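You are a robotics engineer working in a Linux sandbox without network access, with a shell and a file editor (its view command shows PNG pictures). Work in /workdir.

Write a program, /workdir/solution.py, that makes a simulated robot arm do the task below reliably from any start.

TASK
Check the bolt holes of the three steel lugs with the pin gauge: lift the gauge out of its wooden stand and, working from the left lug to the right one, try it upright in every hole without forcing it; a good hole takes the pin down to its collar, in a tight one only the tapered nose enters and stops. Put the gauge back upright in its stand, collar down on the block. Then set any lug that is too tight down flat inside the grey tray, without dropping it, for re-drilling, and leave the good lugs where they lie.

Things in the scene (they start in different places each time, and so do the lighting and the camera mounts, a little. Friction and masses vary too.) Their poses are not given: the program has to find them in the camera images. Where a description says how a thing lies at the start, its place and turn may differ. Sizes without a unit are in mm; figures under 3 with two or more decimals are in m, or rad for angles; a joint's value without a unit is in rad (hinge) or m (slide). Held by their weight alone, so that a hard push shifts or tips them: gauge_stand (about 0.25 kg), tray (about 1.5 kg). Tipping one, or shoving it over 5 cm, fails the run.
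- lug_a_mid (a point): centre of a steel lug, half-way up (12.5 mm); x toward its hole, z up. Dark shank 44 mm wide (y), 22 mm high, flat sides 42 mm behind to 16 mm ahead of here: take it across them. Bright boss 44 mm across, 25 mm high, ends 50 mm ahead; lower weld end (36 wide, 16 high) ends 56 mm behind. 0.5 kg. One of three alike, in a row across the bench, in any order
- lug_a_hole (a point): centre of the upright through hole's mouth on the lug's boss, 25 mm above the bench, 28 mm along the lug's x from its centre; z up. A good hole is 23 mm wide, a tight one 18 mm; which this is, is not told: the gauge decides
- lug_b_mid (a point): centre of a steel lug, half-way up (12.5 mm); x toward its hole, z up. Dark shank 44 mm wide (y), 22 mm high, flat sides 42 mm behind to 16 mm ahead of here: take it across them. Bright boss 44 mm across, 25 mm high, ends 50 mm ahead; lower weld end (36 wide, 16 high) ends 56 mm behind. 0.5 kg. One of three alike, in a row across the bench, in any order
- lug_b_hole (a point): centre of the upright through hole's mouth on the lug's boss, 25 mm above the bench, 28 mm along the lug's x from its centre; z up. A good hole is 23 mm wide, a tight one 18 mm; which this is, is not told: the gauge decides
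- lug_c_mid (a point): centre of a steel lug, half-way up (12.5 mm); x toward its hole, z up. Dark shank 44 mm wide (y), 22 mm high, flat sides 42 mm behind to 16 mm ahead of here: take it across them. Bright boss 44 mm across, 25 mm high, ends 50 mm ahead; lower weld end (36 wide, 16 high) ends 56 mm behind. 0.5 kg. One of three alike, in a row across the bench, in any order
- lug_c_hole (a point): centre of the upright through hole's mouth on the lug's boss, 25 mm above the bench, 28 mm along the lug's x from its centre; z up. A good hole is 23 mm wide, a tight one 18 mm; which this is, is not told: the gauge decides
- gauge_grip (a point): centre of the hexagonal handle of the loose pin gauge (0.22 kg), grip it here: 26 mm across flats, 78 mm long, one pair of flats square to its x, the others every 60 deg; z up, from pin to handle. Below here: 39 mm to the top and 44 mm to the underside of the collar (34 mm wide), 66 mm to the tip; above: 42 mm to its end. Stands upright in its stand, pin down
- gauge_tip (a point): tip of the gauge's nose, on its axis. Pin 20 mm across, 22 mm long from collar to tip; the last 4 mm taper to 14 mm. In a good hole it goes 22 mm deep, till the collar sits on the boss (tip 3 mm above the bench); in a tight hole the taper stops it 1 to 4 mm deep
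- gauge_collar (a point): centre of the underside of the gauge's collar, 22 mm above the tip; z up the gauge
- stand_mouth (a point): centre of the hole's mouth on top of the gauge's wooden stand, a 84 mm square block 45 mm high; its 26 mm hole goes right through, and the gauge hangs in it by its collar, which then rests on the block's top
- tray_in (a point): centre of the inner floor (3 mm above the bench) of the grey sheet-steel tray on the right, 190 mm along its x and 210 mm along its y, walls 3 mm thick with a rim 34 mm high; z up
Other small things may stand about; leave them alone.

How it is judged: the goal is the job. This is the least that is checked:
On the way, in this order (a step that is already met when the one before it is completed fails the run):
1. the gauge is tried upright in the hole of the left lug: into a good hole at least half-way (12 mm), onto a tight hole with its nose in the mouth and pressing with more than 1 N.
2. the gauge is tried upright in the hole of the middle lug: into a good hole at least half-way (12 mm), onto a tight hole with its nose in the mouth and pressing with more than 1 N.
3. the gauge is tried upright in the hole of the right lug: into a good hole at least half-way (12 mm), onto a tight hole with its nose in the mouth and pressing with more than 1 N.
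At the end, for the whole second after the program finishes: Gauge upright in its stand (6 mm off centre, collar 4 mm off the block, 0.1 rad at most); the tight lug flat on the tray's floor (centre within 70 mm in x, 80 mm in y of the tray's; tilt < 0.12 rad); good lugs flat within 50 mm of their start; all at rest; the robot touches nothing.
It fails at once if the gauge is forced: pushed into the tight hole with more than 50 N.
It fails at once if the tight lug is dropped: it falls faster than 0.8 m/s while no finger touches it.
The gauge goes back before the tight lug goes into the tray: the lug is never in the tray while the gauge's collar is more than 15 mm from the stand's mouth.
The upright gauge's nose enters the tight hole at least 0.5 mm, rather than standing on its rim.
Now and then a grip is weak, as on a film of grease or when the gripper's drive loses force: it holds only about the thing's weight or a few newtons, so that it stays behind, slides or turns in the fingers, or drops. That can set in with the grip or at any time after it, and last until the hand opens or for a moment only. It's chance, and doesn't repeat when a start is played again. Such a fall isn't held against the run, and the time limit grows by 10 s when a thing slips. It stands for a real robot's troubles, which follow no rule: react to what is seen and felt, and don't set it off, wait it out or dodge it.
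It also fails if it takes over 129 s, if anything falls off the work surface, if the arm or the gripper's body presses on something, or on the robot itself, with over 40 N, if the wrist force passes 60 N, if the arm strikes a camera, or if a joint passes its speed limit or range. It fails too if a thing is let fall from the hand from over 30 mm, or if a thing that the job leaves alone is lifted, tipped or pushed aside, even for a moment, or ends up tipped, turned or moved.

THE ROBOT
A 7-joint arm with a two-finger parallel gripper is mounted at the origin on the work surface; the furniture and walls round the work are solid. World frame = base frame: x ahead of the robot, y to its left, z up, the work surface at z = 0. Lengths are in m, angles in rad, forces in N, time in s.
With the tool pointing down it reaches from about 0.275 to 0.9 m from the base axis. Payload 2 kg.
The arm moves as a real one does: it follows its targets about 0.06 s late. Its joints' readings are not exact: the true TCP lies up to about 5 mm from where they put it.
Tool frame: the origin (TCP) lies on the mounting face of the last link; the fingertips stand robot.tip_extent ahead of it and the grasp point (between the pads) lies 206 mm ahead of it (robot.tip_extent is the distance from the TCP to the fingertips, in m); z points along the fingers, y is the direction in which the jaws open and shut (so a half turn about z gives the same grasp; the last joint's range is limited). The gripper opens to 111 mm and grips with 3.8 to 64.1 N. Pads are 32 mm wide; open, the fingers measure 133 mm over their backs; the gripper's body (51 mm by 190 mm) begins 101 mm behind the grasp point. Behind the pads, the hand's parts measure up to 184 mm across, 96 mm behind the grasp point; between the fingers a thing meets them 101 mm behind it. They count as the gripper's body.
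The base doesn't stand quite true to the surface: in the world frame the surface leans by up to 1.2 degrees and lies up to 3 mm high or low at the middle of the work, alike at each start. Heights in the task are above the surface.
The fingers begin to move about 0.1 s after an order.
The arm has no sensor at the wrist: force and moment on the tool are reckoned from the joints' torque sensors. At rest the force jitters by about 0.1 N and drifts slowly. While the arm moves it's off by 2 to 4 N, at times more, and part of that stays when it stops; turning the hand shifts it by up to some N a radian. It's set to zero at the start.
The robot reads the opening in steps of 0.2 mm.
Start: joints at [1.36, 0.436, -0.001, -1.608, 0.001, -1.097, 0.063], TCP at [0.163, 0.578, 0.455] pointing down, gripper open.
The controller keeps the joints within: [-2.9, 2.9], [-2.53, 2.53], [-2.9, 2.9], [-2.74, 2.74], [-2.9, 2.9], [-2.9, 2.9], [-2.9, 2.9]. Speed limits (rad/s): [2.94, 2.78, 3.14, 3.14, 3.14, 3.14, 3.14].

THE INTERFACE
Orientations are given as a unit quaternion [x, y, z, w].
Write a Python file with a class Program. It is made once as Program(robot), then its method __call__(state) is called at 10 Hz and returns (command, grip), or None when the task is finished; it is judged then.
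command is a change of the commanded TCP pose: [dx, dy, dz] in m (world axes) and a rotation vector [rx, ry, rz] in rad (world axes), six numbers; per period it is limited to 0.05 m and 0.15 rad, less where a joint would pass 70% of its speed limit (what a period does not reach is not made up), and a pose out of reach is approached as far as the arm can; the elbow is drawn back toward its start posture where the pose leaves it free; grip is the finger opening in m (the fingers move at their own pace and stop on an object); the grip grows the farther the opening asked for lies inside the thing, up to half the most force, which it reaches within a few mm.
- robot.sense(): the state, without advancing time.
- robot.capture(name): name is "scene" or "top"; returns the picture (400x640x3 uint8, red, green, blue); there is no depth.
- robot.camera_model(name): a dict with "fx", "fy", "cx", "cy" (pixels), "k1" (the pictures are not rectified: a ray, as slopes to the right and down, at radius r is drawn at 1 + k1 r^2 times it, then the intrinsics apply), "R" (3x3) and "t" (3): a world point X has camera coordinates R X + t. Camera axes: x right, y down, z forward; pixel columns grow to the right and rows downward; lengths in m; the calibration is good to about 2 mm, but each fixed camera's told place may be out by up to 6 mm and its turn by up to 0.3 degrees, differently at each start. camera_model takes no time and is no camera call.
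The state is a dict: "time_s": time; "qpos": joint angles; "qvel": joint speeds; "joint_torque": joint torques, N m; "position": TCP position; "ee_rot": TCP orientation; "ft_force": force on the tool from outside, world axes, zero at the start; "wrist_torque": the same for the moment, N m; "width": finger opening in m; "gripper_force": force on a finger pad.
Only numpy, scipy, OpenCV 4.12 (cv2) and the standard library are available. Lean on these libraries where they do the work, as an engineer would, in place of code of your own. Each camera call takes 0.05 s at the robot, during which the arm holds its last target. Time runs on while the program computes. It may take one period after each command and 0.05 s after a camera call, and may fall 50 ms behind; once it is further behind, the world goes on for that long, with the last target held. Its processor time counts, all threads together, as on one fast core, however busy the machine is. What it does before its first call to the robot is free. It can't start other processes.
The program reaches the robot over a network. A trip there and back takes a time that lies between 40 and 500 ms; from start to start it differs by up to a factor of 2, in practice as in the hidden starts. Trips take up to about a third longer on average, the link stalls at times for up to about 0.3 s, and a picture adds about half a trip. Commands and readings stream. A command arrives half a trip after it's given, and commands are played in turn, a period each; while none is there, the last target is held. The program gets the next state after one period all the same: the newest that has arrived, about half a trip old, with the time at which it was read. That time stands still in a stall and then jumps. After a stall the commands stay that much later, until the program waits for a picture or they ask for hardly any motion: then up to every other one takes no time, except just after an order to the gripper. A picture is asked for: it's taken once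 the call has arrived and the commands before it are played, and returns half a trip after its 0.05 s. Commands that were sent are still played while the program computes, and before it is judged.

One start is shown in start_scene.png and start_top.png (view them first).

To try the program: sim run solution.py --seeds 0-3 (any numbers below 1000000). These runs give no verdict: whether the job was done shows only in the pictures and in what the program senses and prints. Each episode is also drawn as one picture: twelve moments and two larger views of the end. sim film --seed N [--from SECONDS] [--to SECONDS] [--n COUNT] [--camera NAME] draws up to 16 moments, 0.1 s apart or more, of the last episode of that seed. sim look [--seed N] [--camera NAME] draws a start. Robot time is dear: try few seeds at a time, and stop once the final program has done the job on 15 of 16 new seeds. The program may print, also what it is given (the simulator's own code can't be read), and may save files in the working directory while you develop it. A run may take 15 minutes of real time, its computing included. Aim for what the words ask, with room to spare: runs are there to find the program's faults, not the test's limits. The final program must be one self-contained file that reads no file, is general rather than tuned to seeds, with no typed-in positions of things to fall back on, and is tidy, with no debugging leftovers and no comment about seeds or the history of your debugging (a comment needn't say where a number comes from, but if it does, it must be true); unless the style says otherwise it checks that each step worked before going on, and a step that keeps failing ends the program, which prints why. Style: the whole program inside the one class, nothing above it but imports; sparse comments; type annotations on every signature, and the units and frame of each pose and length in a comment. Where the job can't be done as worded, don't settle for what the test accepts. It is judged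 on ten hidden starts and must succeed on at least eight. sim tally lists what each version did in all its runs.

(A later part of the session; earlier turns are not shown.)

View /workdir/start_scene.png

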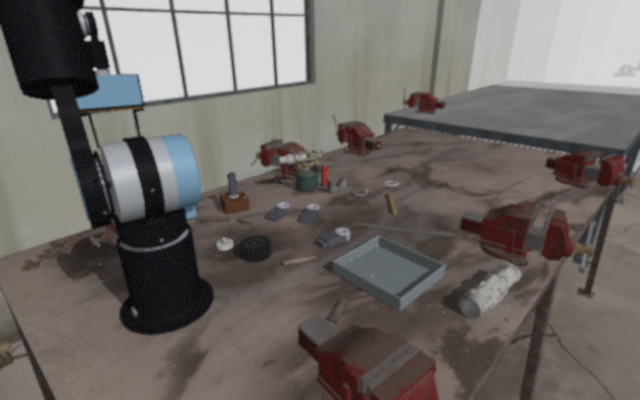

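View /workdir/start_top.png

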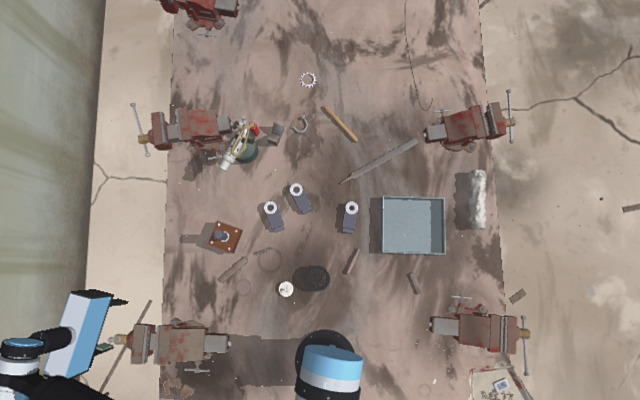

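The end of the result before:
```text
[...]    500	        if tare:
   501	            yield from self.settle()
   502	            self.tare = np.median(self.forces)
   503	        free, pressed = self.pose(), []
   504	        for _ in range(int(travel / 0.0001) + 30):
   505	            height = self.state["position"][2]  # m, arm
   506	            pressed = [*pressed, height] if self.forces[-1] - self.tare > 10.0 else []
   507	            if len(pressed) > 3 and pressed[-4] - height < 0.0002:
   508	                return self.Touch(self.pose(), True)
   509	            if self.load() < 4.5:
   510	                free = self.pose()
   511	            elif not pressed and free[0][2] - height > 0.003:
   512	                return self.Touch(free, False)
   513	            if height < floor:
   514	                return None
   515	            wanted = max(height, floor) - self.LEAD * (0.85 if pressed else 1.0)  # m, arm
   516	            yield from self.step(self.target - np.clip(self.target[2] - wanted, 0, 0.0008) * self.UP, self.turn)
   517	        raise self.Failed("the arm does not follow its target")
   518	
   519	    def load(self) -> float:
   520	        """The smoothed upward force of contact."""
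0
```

```bash
cd /workdir; sed -n 519,860p solution.py; python3 -m pyflakes solution.py 2>&1 | head
```

```bash
cd /workdir; sed -n 860,1100p solution.py; sim run solution.py --seeds 100-103
```

```text
    def load(self) -> float:
        """The smoothed upward force of contact."""
        return np.mean(np.array(self.forces)[-4:]) - self.tare

    def clamp(self, least: float, most: float) -> Steps:
        """Shuts the jaws firmly on something least to most (m) wide."""
        yield from self.settle()
        wide = self.opening  # m
        for _ in range(self.TRIES):
            self.opening = least - 0.01
            widths = []
            while len(widths) < 20 and not (len(widths) > 3 and widths[-4] < most and np.ptp(widths[-4:]) < 0.0005):
                yield from self.wait(1)
                widths.append(self.state["width"])
            if not least < widths[-1] < most:
                raise self.Slipped(f"the jaws shut to {1000 * widths[-1]:.0f} mm")
            if self.state["gripper_force"] > 25.0:
                self.held_width = least - 0.003
                return
            print("The grip is weak: gripping again")
            yield from self.open_jaws(wide)
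        raise self.Failed("the gripper has no force")

    def release(self, opening: float) -> Steps:
        """Takes the pressure off and opens the jaws to opening (m)."""
        self.held_width = 0.0
        yield from self.move(self.target + 0.0015 * self.UP, self.turn, 0.05)
        yield from self.open_jaws(opening)

    def open_jaws(self, opening: float) -> Steps:
        """Opens the jaws to opening (m)."""
        self.opening = opening
        for _ in range(30):
            yield from self.wait(1)
            if self.state["width"] > opening - 0.004:
                return
        raise self.Failed("the gripper does not open")

    # ---- Where the gauge's tip is: a Kalman filter on sightings and touches ----

    def offset_rows(self, point: np.ndarray) -> np.ndarray:
        """Takes the belief's first nine entries to arm minus map (m) near point (m, map)."""
        return np.kron([1.0, *(point - self.centre)[:2]], np.eye(3))

    def tip_rows(self, position: np.ndarray, turn: Rotation) -> np.ndarray:
        """Takes the belief to the tip (m, map) less the TCP's position (m, arm)."""
        return np.c_[-self.offset_rows(position + turn.apply(self.PADS)), turn.as_matrix()]

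    def tip_at(self, position: np.ndarray, turn: Rotation) -> np.ndarray:
        """The tip (m, map) at a TCP pose (m, arm)."""
        return position + self.tip_rows(position, turn) @ self.belief

    def tip_doubt(self, direction: np.ndarray) -> float:
        """The tip's standard deviation (m) along a direction (map)."""
        row = direction @ self.tip_rows(self.target, self.turn)
        return float(np.sqrt(row @ self.doubt @ row))

    def clearance(self) -> float:
        """How far (m) above a surface the tip's fast approach must end."""
        return 0.001 + 2 * self.tip_doubt(self.UP)

    def forget_tip(self, tip: np.ndarray, spread: Sequence[float]) -> None:
        """Starts the tip's place in the hand afresh from a guess and its spread (m, tool)."""
        self.belief[9:] = tip
        self.doubt[9:, :] = self.doubt[:, 9:] = 0.0
        self.doubt[9:, 9:] = np.diag(np.square(spread))

    def allow_slide(self) -> None:
        """Widens the doubt for an upright gauge that may have slid along its axis."""
        axis = self.turn.inv().apply(self.UP)  # tool
        self.doubt[9:, 9:] += 0.0012 ** 2 * np.eye(3) + 0.03 ** 2 * np.outer(axis, axis)

    def learn(self, tip: np.ndarray, directions: Sequence[np.ndarray], spread: Sequence[float],
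              pose: tuple[np.ndarray, Rotation]) -> None:
        """Takes in that at a TCP pose (m, arm) the tip lay at tip (m, map), to within spread (m)."""
        rows = np.array(directions) @ self.tip_rows(*pose)
        gain = self.doubt @ rows.T @ np.linalg.inv(rows @ self.doubt @ rows.T + np.diag(np.square(spread)))
        self.belief = self.belief + gain @ np.array(directions) @ (tip - self.tip_at(*pose))
        self.doubt = self.doubt - gain @ rows @ self.doubt

    def sight(self) -> Steps:
        """Looks at the held gauge, refines the belief and checks that it has not slipped."""
        yield from self.wait(2)
        picture = self.robot.capture("scene")
        self.state = self.robot.sense()
        if np.linalg.norm(self.state["position"] - self.target) > 0.0015:
            yield from self.settle()
        expected = self.tip_at(*self.pose())
        seen, spread = self.find_held_gauge(picture, expected)
        axes = self.view_axes(expected)
        for axis, noise in zip(axes, np.minimum(spread, 0.0025)):
            miss = axis @ (seen - expected)  # m
            if abs(miss) > 0.001 + 3 * np.hypot(noise, self.tip_doubt(axis)):
                raise self.Slipped(f"the gauge has moved {1000 * abs(miss):.0f} mm in the hand")
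        self.learn(seen, axes, spread, self.pose())

    # ---- Finding things ----

    def survey(self) -> None:
        """Finds the stand, the gauge, the lugs and the tray, and adjusts the cameras on them."""
        pictures = {name: self.robot.capture(name) for name in self.cameras}
        self.backdrops = dict(pictures)
        self.stand = self.find_stand(pictures["top"])
        self.fit_stowed_gauge(pictures["top"], 0.0)
        lugs = self.find_lugs(pictures["top"])
        if len(lugs) < 3:
            raise self.Failed("fewer than three lugs are in view")
        self.lugs = [lugs[i] for i in np.argsort([-lug.point[1] for lug in lugs])]
        self.centre = np.mean([thing.point for thing in (self.stand, *self.lugs)], axis=0)
        self.adjust_cameras(pictures["scene"])
        self.tray = self.find_tray(pictures["top"])
        self.gauge_tip = self.first_tip = self.stand.point - self.PIN * self.normal()  # m, map
        gauge = self.posed(self.gauge_solids(), self.gauge_tip, self.lying(0.0))
        frame = (0, 0, *pictures["scene"].shape[1::-1])
        for name, picture in pictures.items():
            mask = self.silhouette(name, gauge, frame, 2).astype(np.uint8)
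            self.backdrops[name] = cv2.inpaint(picture, mask, 3, cv2.INPAINT_TELEA)
        core = self.silhouette("scene", [self.gauge_tip + self.prism(0.005, (0.04, 0.09))], frame, 0)
        # The bright pin and collar, as multiples of the dark handle's colour.
        self.palette = np.outer([1.7, 1.8, 1.0], np.median(pictures["scene"][core], axis=0))

    def look_again(self, carried: Thing | None = None) -> Steps:
        """Takes the empty hand out of view, finds the lugs again and returns the top picture."""
        yield from self.open_jaws(max(self.opening, 0.05))
        yield from self.back_off()
        yield from self.move(*self.home, 0.48)
        top = self.robot.capture("top")
        others = [lug for lug in self.lugs if lug is not carried]
        for lug in others:
            self.fit_lug(lug, top)
        if carried:
            for found in self.find_lugs(top):
                if all(np.linalg.norm(found.point - lug.point) > 0.03 for lug in others):
                    carried.point, carried.yaw = found.point, found.yaw
                    break
            else:
                raise self.Failed("the tight lug is not in view, or does not lie flat")
        return top

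    def find_stand(self, top: np.ndarray) -> Thing:
        def template(x: np.ndarray, y: np.ndarray) -> list[np.ndarray]:
            screw, side = np.hypot(abs(x) - 0.031, abs(y) - 0.031), np.maximum(abs(x), abs(y))
            wood = (side < 0.042) & (screw > 0.005) & (np.hypot(x, y) > 0.02)
            return [self.contrast(wood, (side > 0.042) & (side < 0.055)),
                    self.contrast(screw < 0.004, screw < 0.009)]

        bright, _, wood = self.tones(self.plan_view(top, self.BLOCK))
        found, = self.search([wood, bright], template, 0.08, np.radians(np.arange(0, 90, 6)), 1)
        if found[3] < 0.55:
            raise self.Failed("the gauge's stand is not in view")
        return self.Thing(self.on_bench(found, self.BLOCK), found[2])

    def fit_stowed_gauge(self, top: np.ndarray, play: float) -> None:
        """Refines the stand and the gauge in it, which may be off centre if play is 1 and not if 0."""
        def solids(p: np.ndarray) -> Program.Solids:
            return (self.posed(self.stand_solids(), self.on_bench(p, self.BLOCK), self.lying(p[2]))
                    + self.posed(self.gauge_solids(), tip(p), self.lying(p[3])))

        def tip(p: np.ndarray) -> np.ndarray:
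            return self.on_bench(p[:2] + play * p[4:], self.BLOCK - self.PIN)

        fits = [self.fit([self.View("top", top)], solids, [*self.stand.point[:2], self.stand.yaw, yaw, 0, 0],
                         [0.001, 0.001, 0.02, 0.1, 0.001, 0.001]) for yaw in (0.0, 0.5)]
        best = fits[int(fits[1].cost < fits[0].cost)].x
        self.stand.point, self.stand.yaw = self.on_bench(best, self.BLOCK), best[2]
        self.gauge_tip = tip(best)  # m, map
        self.gauge_yaw = best[3]  # rad, map: square to a pair of flats

    def find_lugs(self, top: np.ndarray) -> list[Thing]:
        def template(x: np.ndarray, y: np.ndarray) -> list[np.ndarray]:
            radius = np.hypot(x, y)
            boss = (radius > 0.012) & (radius < 0.021)
            shank = (abs(x + 0.052) < 0.03) & (abs(y) < 0.021)
            beside = (abs(x + 0.052) < 0.04) & (abs(y) < 0.032) & (radius > 0.024)
            ring = self.contrast(boss, radius < 0.008) + self.contrast(boss, abs(radius - 0.027) < 0.003)
            return [0.5 * ring - 0.4 * self.contrast(shank, beside), 0.3 * self.contrast(shank, beside),
                    0.7 * self.contrast(shank | boss, beside)]

        bright, grey, _ = self.tones(self.plan_view(top, self.BOSS))
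        views = [bright, grey, self.changes(top) * grey]
        matches = self.search(views, template, 0.1, np.radians(np.arange(-180, 180, 12)), 3)
        lugs = [self.Thing(self.on_bench(found, self.BOSS), found[2]) for found in matches if found[3] > 0.42]
        for lug in lugs:
            self.fit_lug(lug, top)
        return lugs

    def fit_lug(self, lug: Thing, top: np.ndarray) -> None:
        def solids(p: np.ndarray) -> Program.Solids:
            return self.posed(self.lug_solids(p[3]), self.on_bench(p, self.BOSS), self.lying(p[2]))

        p = self.fit([self.View("top", top)], solids, [*lug.point[:2], lug.yaw, 0.021], [0.001, 0.001, 0.02, 0.002]).x
        lug.point, lug.yaw, lug.bore = self.on_bench(p, self.BOSS), p[2], lug.bore or p[3]

    def gauge_is_stowed(self, scene: np.ndarray) -> bool:
        """Whether the gauge shows upright in its stand, collar down."""
        seat = self.stand.point - self.PIN * self.UP  # m, map
        axes = self.view_axes(seat)

        def solids(p: np.ndarray) -> Program.Solids:
            return self.posed(self.gauge_outline()[1:], seat + p @ axes, self.lying(0.0))

        view = self.View("scene", scene, self.backdrops["scene"], palette=self.palette[1:])
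        fit = self.fit([view], solids, [0.0, self.SIGHT_RISE], [0.001, 0.001])
        return fit.gain > 1.2 * fit.cost and np.abs(fit.x).max() < 0.008

    def find_loose_gauge(self, top: np.ndarray, scene: np.ndarray) -> np.ndarray:
        """Finds the gauge away from its stand and returns its axis (map), from tip to top."""
        def template(x: np.ndarray, y: np.ndarray) -> list[np.ndarray]:
            return [self.contrast((abs(x) < 0.05) & (abs(y) < 0.012), (abs(x) < 0.065) & (abs(y) < 0.024))]

        def flat(p: np.ndarray) -> np.ndarray:
            return np.r_[self.on_bench(p, 0.0157), 1.61 * np.array([-np.sin(p[2]), np.cos(p[2])])]

        def free_solids(p: np.ndarray) -> Program.Solids:
            turn = Rotation.from_rotvec([p[3], p[4], 0])
            return self.posed(self.gauge_outline(), p[:3] - turn.apply(self.MIDDLE * self.UP), turn)

        def flat_solids(p: np.ndarray) -> Program.Solids:
            return free_solids(flat(p))

        # A free pose is the gauge's middle (m, map) and its tilt from upright (rad, about x and y).
        free_starts = [[*lug.point + (self.MIDDLE - self.PIN) * self.UP, 0, 0] for lug in self.lugs]
        changed = self.changes(top) * self.tones(self.plan_view(top, self.BOSS))[1]
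        found, = self.search([changed], template, 0.08, np.radians(np.arange(0, 180, 10)), 1)
        flat_starts = [found[:3], found[:3] + [0, 0, np.pi]]
        free_starts.append([*self.on_bench(found, self.MIDDLE), 0, 0])
        free_starts += [flat(p) * [1, 1, 1, share, share] + [0, 0, 0.015, 0, 0]
                        for p in flat_starts for share in (0.82, 1.0, 1.15)]
        guessed = self.posed(self.gauge_solids(), self.first_tip, self.lying(0.0))  # inpainted in the backdrops
        lugs = [solid for lug in self.lugs
                for solid in self.posed(self.lug_solids(lug.bore), lug.point, self.lying(lug.yaw))]
        views = [self.View("top", top, self.backdrops["top"], guessed),
                 self.View("scene", scene, self.backdrops["scene"], guessed + lugs)]
        steps = [0.001, 0.001, 0.001, 0.03, 0.03]
        fits = [self.fit(views, flat_solids, start, steps[1:4]) for start in flat_starts]
        for fit in fits:
            fit.x, fit.gain = flat(fit.x), 1.15 * fit.gain  # lying on the bench is the likeliest
        fits += [self.fit(views, free_solids, start, steps, 8) for start in free_starts]
        best = fits[np.argmax([fit.gain for fit in fits])]
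        if best.gain < best.cost / 3:
            raise self.Failed("the gauge is not in view")
        axis = Rotation.from_rotvec([*best.x[3:], 0]).apply(self.UP)
        if axis[2] > np.cos(0.2):
            self.fit_upright_gauge(views[0], best.x[:3] - self.MIDDLE * self.normal())
            return self.UP
        self.gauge_tip = best.x[:3] - self.MIDDLE * axis
        return axis

    def fit_upright_gauge(self, top: View, tip: np.ndarray) -> None:
        """Refines the place and turn of a gauge that stands with its tip near tip (m, map)."""
        height = next((lug.point[2] - self.PIN for lug in self.lugs if self.hangs_in(lug, tip)), tip[2])  # m, map

        def solids(p: np.ndarray) -> Program.Solids:
            return self.posed(self.gauge_solids(), np.r_[p[:2], height], self.lying(p[2]))

        fits = [self.fit([top], solids, [*tip[:2], yaw], [0.001, 0.001, 0.1]) for yaw in (0.0, 0.5)]
        best = fits[int(fits[1].cost < fits[0].cost)].x
        self.gauge_tip, self.gauge_yaw = np.r_[best[:2], height], best[2]

    def find_tray(self, top: np.ndarray) -> Thing:
        def template(x: np.ndarray, y: np.ndarray) -> list[np.ndarray]:
            outside = np.maximum(abs(x) - 0.098, abs(y) - 0.108)
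            return [self.contrast(outside < 0, outside < 0.017)]

        _, grey, _ = self.tones(self.plan_view(top, 0.02))
        found, = self.search([grey], template, 0.17, np.radians(np.arange(-45, 45, 5)), 1)
        if found[3] < 0.45:
            raise self.Failed("the tray is not in view")
        return self.Thing(self.on_bench(found, self.TRAY_FLOOR), found[2])

    def adjust_cameras(self, scene: np.ndarray) -> None:
        """Bundle adjustment of both cameras, the bench's plane and the four mouths."""
        things = [self.stand, *self.lugs]
        heights = [self.BLOCK] + [self.BOSS] * len(self.lugs)
        gauge = [solid - self.PIN * self.UP for solid in self.gauge_solids()]
        shapes = [self.stand_solids() + gauge] + [self.lug_solids(lug.bore) for lug in self.lugs]
        pixels = {"top": self.project("top", np.array([thing.point for thing in things])), "scene": []}
        shift = np.zeros(2)
        for thing, shape in zip(things, shapes):
            axes = self.view_axes(thing.point)

            def solids(p: np.ndarray) -> Program.Solids:
                return self.posed(shape, thing.point + p @ axes, self.lying(thing.yaw))

            for _ in range(2):
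                shift = self.fit([self.View("scene", scene)], solids, shift, [0.001, 0.001]).x
            pixels["scene"].append(self.project("scene", thing.point + shift @ axes))
        told = {name: (camera["R"], self.eye(name)) for name, camera in self.cameras.items()}
        prior = np.r_[np.tile(np.repeat([0.003, 0.0025], 3), 2), 0.002, 0.012, 0.012]

        def misses(p: np.ndarray) -> np.ndarray:
            for (name, (rotation, eye)), error in zip(told.items(), p[:12].reshape(2, 6)):
                rotation = rotation @ Rotation.from_rotvec(error[3:]).as_matrix()
                self.cameras[name].update(R=rotation, t=-rotation @ (eye + error[:3]))
            self.plane = p[12:15]
            for thing, xy, height in zip(things, p[15:].reshape(-1, 2), heights):
                thing.point = self.on_bench(xy, height)
            points = np.array([thing.point for thing in things])
            return np.r_[(self.project("top", points) - pixels["top"]).ravel() / 0.1,
                         (self.project("scene", points) - pixels["scene"]).ravel() / 0.2, p[:15] / prior]

        start = np.r_[np.zeros(15), np.ravel([thing.point[:2] for thing in things])]
        misses(least_squares(misses, start, x_scale=0.003, loss="soft_l1", f_scale=2.0).x)

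    def find_held_gauge(self, scene: np.ndarray, expected: np.ndarray) -> tuple[np.ndarray, np.ndarray]:
        """The held gauge's tip (m, map) near expected, and its spread (m) along the view axes."""
        axes = self.view_axes(expected)
        position, turn = self.pose()
        origin = position - self.offset_rows(expected) @ self.belief[:9]  # m, map: the TCP
        hand = self.posed(self.finger_solids(self.state["width"]), origin, turn)
        view = self.View("scene", scene, self.backdrops["scene"], hand, self.palette)
        moves = np.array([axes[0], self.normal()])

        def solids(p: np.ndarray) -> Program.Solids:
            return self.posed(self.gauge_outline(), expected + p @ moves, self.lying(0.0))

        starts = np.mgrid[-0.008:0.009:0.004, -0.048:0.031:0.006].reshape(2, -1).T  # m, along moves
        reach = [solid for a in (-0.012, 0.012) for b in (-0.045, 0.0) for solid in solids(np.array([a, b]))]
        shaded = self.shaded_backdrop(scene, [np.vstack(reach), *hand])
        mismatch = self.matcher(self.View("scene", scene, shaded, hand, self.palette), [np.vstack(reach)])
        start = starts[np.argmin([np.abs(mismatch(solids(p))).sum() for p in starts])]
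        fit = self.fit([view], solids, start, [0.001, 0.001])
        return expected + fit.x @ moves - self.SIGHT_RISE * self.UP, np.hypot(fit.spread, [0.0005, 0.0011])

    def shaded_backdrop(self, scene: np.ndarray, front: Solids) -> np.ndarray:
        """The scene's backdrop with the arm's shadow; behind front (m, map), no darker than beside it."""
        backdrop = self.backdrops["scene"].astype(np.float32)
        shade = np.clip((scene * backdrop).sum(axis=2) / ((backdrop ** 2).sum(axis=2) + 1), 0.55, 1)
        beside = np.where(self.silhouette("scene", front, (0, 0, *scene.shape[1::-1]), 3), 1, shade)
        darkest = cv2.erode(cv2.medianBlur(beside.astype(np.float32), 3), np.ones((3, 31), np.uint8))
        return backdrop * np.maximum(shade, darkest)[..., None]

    def plan_view(self, top: np.ndarray, height: float) -> np.ndarray:
        """The colours of AREA at height (m) above the bench."""
        points = self.on_bench(np.moveaxis(self.AREA, 0, -1), height)
        pixels = self.project("top", points).astype(np.float32)
        return cv2.remap(top, pixels, None, cv2.INTER_LINEAR).astype(np.float32)

    def changes(self, top: np.ndarray) -> np.ndarray:
        """How much each cell of AREA has changed since the start, from 0 to 1."""
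        now, before = (self.plan_view(picture, self.BOSS) for picture in (top, self.backdrops["top"]))
        return np.clip(np.abs(now - before).max(axis=2) / 25, 0, 1)
```

```text
        return np.clip(np.abs(now - before).max(axis=2) / 25, 0, 1)

    @staticmethod
    def tones(view: np.ndarray) -> tuple[np.ndarray, np.ndarray, np.ndarray]:
        """How bright, how grey and how wooden each pixel looks, from 0 to about 1."""
        red, green, blue = cv2.split(view)
        warmth = (red - blue) / (red + blue + 1)
        bright = view.min(axis=2)
        wood = ((warmth > 0.25) & (green > 1.15 * blue)).astype(np.float32)
        return bright / np.percentile(bright, 99.7), np.clip((0.09 - warmth) / 0.06, 0, 1), wood

    def search(self, views: Sequence[np.ndarray], template: Callable, reach: float, yaws: np.ndarray,
               count: int) -> list[np.ndarray]:
        """The best matches (x, y in m, map; yaw; score) of a template of radius reach (m)."""
        cells = int(reach / self.CELL)
        x, y = np.mgrid[-cells:cells + 1, -cells:cells + 1] * self.CELL
        scores = []
        for yaw in yaws:
            kernels = template(x * np.cos(yaw) + y * np.sin(yaw), y * np.cos(yaw) - x * np.sin(yaw))
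            scores.append(sum(cv2.filter2D(view, -1, kernel.astype(np.float32))
                              for view, kernel in zip(views, kernels)))
        scores = np.array(scores)
        best, found = scores.max(axis=0), []
        for _ in range(count):
            _, score, _, (j, i) = cv2.minMaxLoc(best)
            found.append(np.array([*self.AREA[:, i, j], yaws[scores[:, i, j].argmax()], score]))
            cv2.circle(best, (j, i), int(0.04 / self.CELL), -1.0, cv2.FILLED)
        return found

    @staticmethod
    def contrast(inside: np.ndarray, around: np.ndarray) -> np.ndarray:
        around = around & ~inside
        return inside / inside.sum() - around / around.sum()

    # ---- Fitting drawn solids to a picture ----

    def fit(self, views: Sequence[View], solids: Callable, start: Sequence[float], steps: Sequence[float],
            rounds: int = 12) -> OptimizeResult:
        """Refines the parameters of solids from start; steps are their typical small changes.

        The result also has their spread and, with backdrops, the gain in cost over drawing nothing.
        """
        start, steps = np.array(start, float), np.array(steps)
        matchers = [self.matcher(view, solids(start)) for view in views]
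        origin = 20.0  # in steps, since the solver's differences are relative to the value

        def residuals(scaled: np.ndarray) -> np.ndarray:
            drawn = solids(start + (scaled - origin) * steps)
            return np.concatenate([mismatch(drawn) for mismatch in matchers])

        result = least_squares(residuals, np.full(len(start), origin), diff_step=0.004, loss="soft_l1",
                               f_scale=6.0, max_nfev=rounds, xtol=5e-4)
        result.x = start + (result.x - origin) * steps
        noise = 3 * np.sqrt(np.mean(result.fun ** 2))  # neighbouring pixels and colours err alike
        result.spread = noise * steps * np.sqrt(np.diag(np.linalg.pinv(result.jac.T @ result.jac)))
        blank = np.concatenate([mismatch([]) for mismatch in matchers])
        result.gain = 6.0 * (np.hypot(6.0, blank) - 6.0).sum() - result.cost
        return result

    def matcher(self, view: View, region: Solids) -> Callable:
        """A function giving the colour errors, round region (m, map), of solids in their best colours."""
        corners, size = self.project(view.camera, np.vstack(region)), np.array(view.picture.shape[1::-1])
        low = np.clip(corners.min(axis=0).astype(int) - 4, 0, size - 2)
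        high = np.clip(corners.max(axis=0).astype(int) + 6, low + 2, size)
        box, window = (*low, *high), np.s_[low[1]:high[1], low[0]:high[0]]
        used = self.silhouette(view.camera, region, box, 3) & ~self.silhouette(view.camera, view.hidden, box, 1)
        seen = view.picture[window][used].astype(float)
        ramps = np.argwhere(used) / used.shape - 0.5

        def mismatch(solids: Program.Solids) -> np.ndarray:
            shares = self.draw(view.camera, solids, box)[used]
            behind = shares[:, :1]
            if view.backdrop is None:
                basis, wanted = np.c_[shares, behind * ramps], seen
            else:
                basis, wanted = shares[:, 1:], seen - behind * view.backdrop[window][used]
            if view.palette is not None:
                weights = 6.0 * np.eye(len(view.palette), len(solids))
                basis, wanted = np.r_[basis, weights], np.r_[wanted, weights @ view.palette[:len(solids)]]
            colours = np.linalg.solve(basis.T @ basis + 1e-4 * np.eye(basis.shape[1]), basis.T @ wanted)
            return (basis @ colours - wanted).ravel()

        return mismatch

    def draw(self, name: str, solids: Solids, box: Sequence[int]) -> np.ndarray:
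        """The share of the background and of each solid (m, map) in each pixel of box."""
        width, height = box[2] - box[0], box[3] - box[1]
        rows, columns = np.mgrid[:2 * height, :2 * width].astype(np.float32) / 2 - 0.25
        grid = np.stack([columns.ravel(), rows.ravel(), np.ones(rows.size, np.float32)])
        free, shares = np.ones(rows.shape, np.float32), []
        for solid in reversed(solids):
            hull = cv2.convexHull((self.project(name, solid) - box[:2]).astype(np.float32))[:, 0]
            normals = (np.roll(hull, -1, axis=0) - hull)[:, ::-1] * np.float32([1, -1])
            normals /= np.linalg.norm(normals, axis=1, keepdims=True) + 1e-9
            outside = (np.c_[normals, -(normals * hull).sum(axis=1)] @ grid).max(axis=0)
            shares.append(free * np.clip(0.5 - 2 * outside, 0, 1).reshape(rows.shape))
            free = free - shares[-1]
        blur = {"top": 0.8, "scene": 1.8}[name]  # half pixels
        return np.dstack([cv2.resize(cv2.GaussianBlur(share, (0, 0), blur), (width, height),
                                     interpolation=cv2.INTER_AREA) for share in [free, *shares[::-1]]])

    def silhouette(self, name: str, solids: Solids, box: Sequence[int], margin: int) -> np.ndarray:
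        """The pixels of box within margin pixels of the solids (m, map)."""
        mask = np.zeros((box[3] - box[1], box[2] - box[0]), np.uint8)
        for solid in solids:
            corners = np.round(self.project(name, solid) - box[:2]).astype(np.int32)
            cv2.fillConvexPoly(mask, cv2.convexHull(corners), 1)
        return cv2.dilate(mask, cv2.getStructuringElement(cv2.MORPH_ELLIPSE, (2 * margin + 1,) * 2)) > 0

    # ---- Geometry ----

    def project(self, name: str, points: np.ndarray) -> np.ndarray:
        """The pixels of points (m, map)."""
        camera = self.cameras[name]
        local = points @ camera["R"].T + camera["t"]
        slopes = local[..., :2] / local[..., 2:]
        slopes = slopes * (1 + camera["k1"] * (slopes ** 2).sum(axis=-1, keepdims=True))
        return slopes * [camera["fx"], camera["fy"]] + [camera["cx"], camera["cy"]]

    def eye(self, name: str) -> np.ndarray:
        """The camera's place (m, map)."""
        return -self.cameras[name]["R"].T @ self.cameras[name]["t"]

    def view_axes(self, point: np.ndarray) -> np.ndarray:
        """Rightward and upward (map) as the scene camera sees point (m, map)."""
        ray = point - self.eye("scene")
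        right = np.cross(ray, self.UP)
        axes = np.array([right, np.cross(right, ray)])
        return axes / np.linalg.norm(axes, axis=1, keepdims=True)

    def on_bench(self, place: np.ndarray, height: float) -> np.ndarray:
        """The point (m, map) height (m) above the bench at the x and y of place (m, map)."""
        xy = place[..., :2]
        z = height + self.plane[0] + (xy - self.centre[:2]) @ self.plane[1:]
        return np.concatenate([xy, z[..., None]], axis=-1)

    def normal(self) -> np.ndarray:
        return np.r_[-self.plane[1:], 1.0]

    def lying(self, yaw: float) -> Rotation:
        """The orientation of a thing flat on the bench at yaw (rad, map)."""
        return Rotation.from_rotvec([self.plane[2], -self.plane[1], 0]) * Rotation.from_rotvec([0, 0, yaw])

    @staticmethod
    def posed(solids: Solids, origin: np.ndarray, turn: Rotation) -> Solids:
        """Solids (m, own frame) with that frame at origin (m, map)."""
        matrix = turn.as_matrix()
        return [solid @ matrix.T + origin for solid in solids]

    @staticmethod
    def prism(radius: float, levels: Sequence[float], sides: int = 16) -> np.ndarray:
        """A regular prism about z with corners at radius (m) and the z of levels (m)."""
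        corners = radius * np.exp(2j * np.pi * (np.arange(sides) + 0.5) / sides)
        return np.vstack([np.c_[corners.real, corners.imag, np.full(sides, z)] for z in levels])

    @staticmethod
    def block(xs: Sequence[float], half_width: float, levels: Sequence[float]) -> np.ndarray:
        """A box with corners at xs, half_width to either side and levels (m, own frame)."""
        return np.array([[x, y, z] for x in xs for y in (-half_width, half_width) for z in levels])

    def lug_solids(self, bore: float) -> Solids:
        """m, from the hole's mouth, with a hole bore (m) wide."""
        end, shank = (-0.084, -0.07), (-0.07, -0.005)
        return [self.prism(0.0222, (-0.025, 0)), self.block(shank, 0.022, (-0.025, -0.003)),
                self.block(end, 0.018, (-0.025, -0.009)), self.block(end, 0.018, (-0.009,)),
                self.block(shank, 0.022, (-0.003,)), self.prism(0.0222, (0,)), self.prism(bore / 2, (0,))]

    def stand_solids(self) -> Solids:
        """m, from the hole's mouth."""
        screws = [self.prism(0.004, (0.001,), 8) + [x, y, 0] for x in (-0.031, 0.031) for y in (-0.031, 0.031)]
        return [self.block((-0.042, 0.042), 0.042, levels) for levels in ((-0.045, 0), (0,))] + screws

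    def gauge_solids(self) -> Solids:
        """m, from the tip: the collar and the handle with their top faces, as seen in a hole."""
        return [self.prism(0.017, (self.PIN, 0.027)), self.prism(0.017, (0.027,)),
                self.prism(0.015, (0.027, 0.105), 6), self.prism(0.015, (0.106,), 6)]

    def gauge_outline(self) -> Solids:
        """m, from the tip: the pin, the collar and the handle at any turn about the axis."""
        pin = np.vstack([self.prism(0.007, (0,)), self.prism(0.01, (0.004, self.PIN))])
        return [pin, self.prism(0.017, (self.PIN, 0.027)), self.prism(0.014, (0.027, 0.106))]

    def finger_solids(self, width: float) -> Solids:
        """m, tool, at an opening of width (m)."""
        finger = self.block((-0.016, 0.016), 0.007, (0.1, self.robot.tip_extent))
        return [finger + [0, side * (width / 2 + 0.007), 0] for side in (-1, 1)]
seed 100: ran (77.41 s, 2.17 s of it while the program computed)
  peaks (forces smoothed over 0.04 s; joint_speed as a share of its limit): {'wrist_N': 24.5, 'joint_speed': 0.3}
  printed:
    The gauge stops 2.0 mm deep
    Lug 1 from the left is tight
    Lug 2 from the left is good
    Lug 3 from the left is good
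    Done: 1 of 3 lugs set aside
seed 101: ran (85.12 s, 1.93 s of it while the program computed)
  peaks (forces smoothed over 0.04 s; joint_speed as a share of its limit): {'wrist_N': 23.31, 'joint_speed': 0.31}
  printed:
    Lug 1 from the left is good
    The gauge stops 2.5 mm deep
    Lug 2 from the left is tight
    Lug 3 from the left is good
    Done: 1 of 3 lugs set aside
seed 102: ran (49.87 s, 1.6 s of it while the program computed)
  peaks (forces smoothed over 0.04 s; joint_speed as a share of its limit): {'wrist_N': 18.54, 'joint_speed': 0.22}
  printed:
    Recovering: the gauge has moved 6 mm in the hand
    Recovering: the gauge has moved 6 mm in the hand
    Recovering: the gauge has moved 6 mm in the hand
    Recovering: the gauge has moved 6 mm in the hand
    Stopped: the gauge keeps slipping
seed 103: ran (82.01 s, 2.1 s of it while the program computed)
  peaks (forces smoothed over 0.04 s; joint_speed as a share of its limit): {'wrist_N': 29.93, 'joint_speed': 0.3}
  printed:
    The gauge stops 2.9 mm deep
    Lug 1 from the left is tight
    Lug 2 from the left is good
    Lug 3 from the left is good
    Done: 1 of 3 lugs set aside
seed 100 drawn, picture: /workdir/pics/film_51_100.png
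seed 101 drawn, picture: /workdir/pics/film_51_101.png
seed 102 drawn, picture: /workdir/pics/film_51_102.png
seed 103 drawn, picture: /workdir/pics/film_51_103.png
4 run
```

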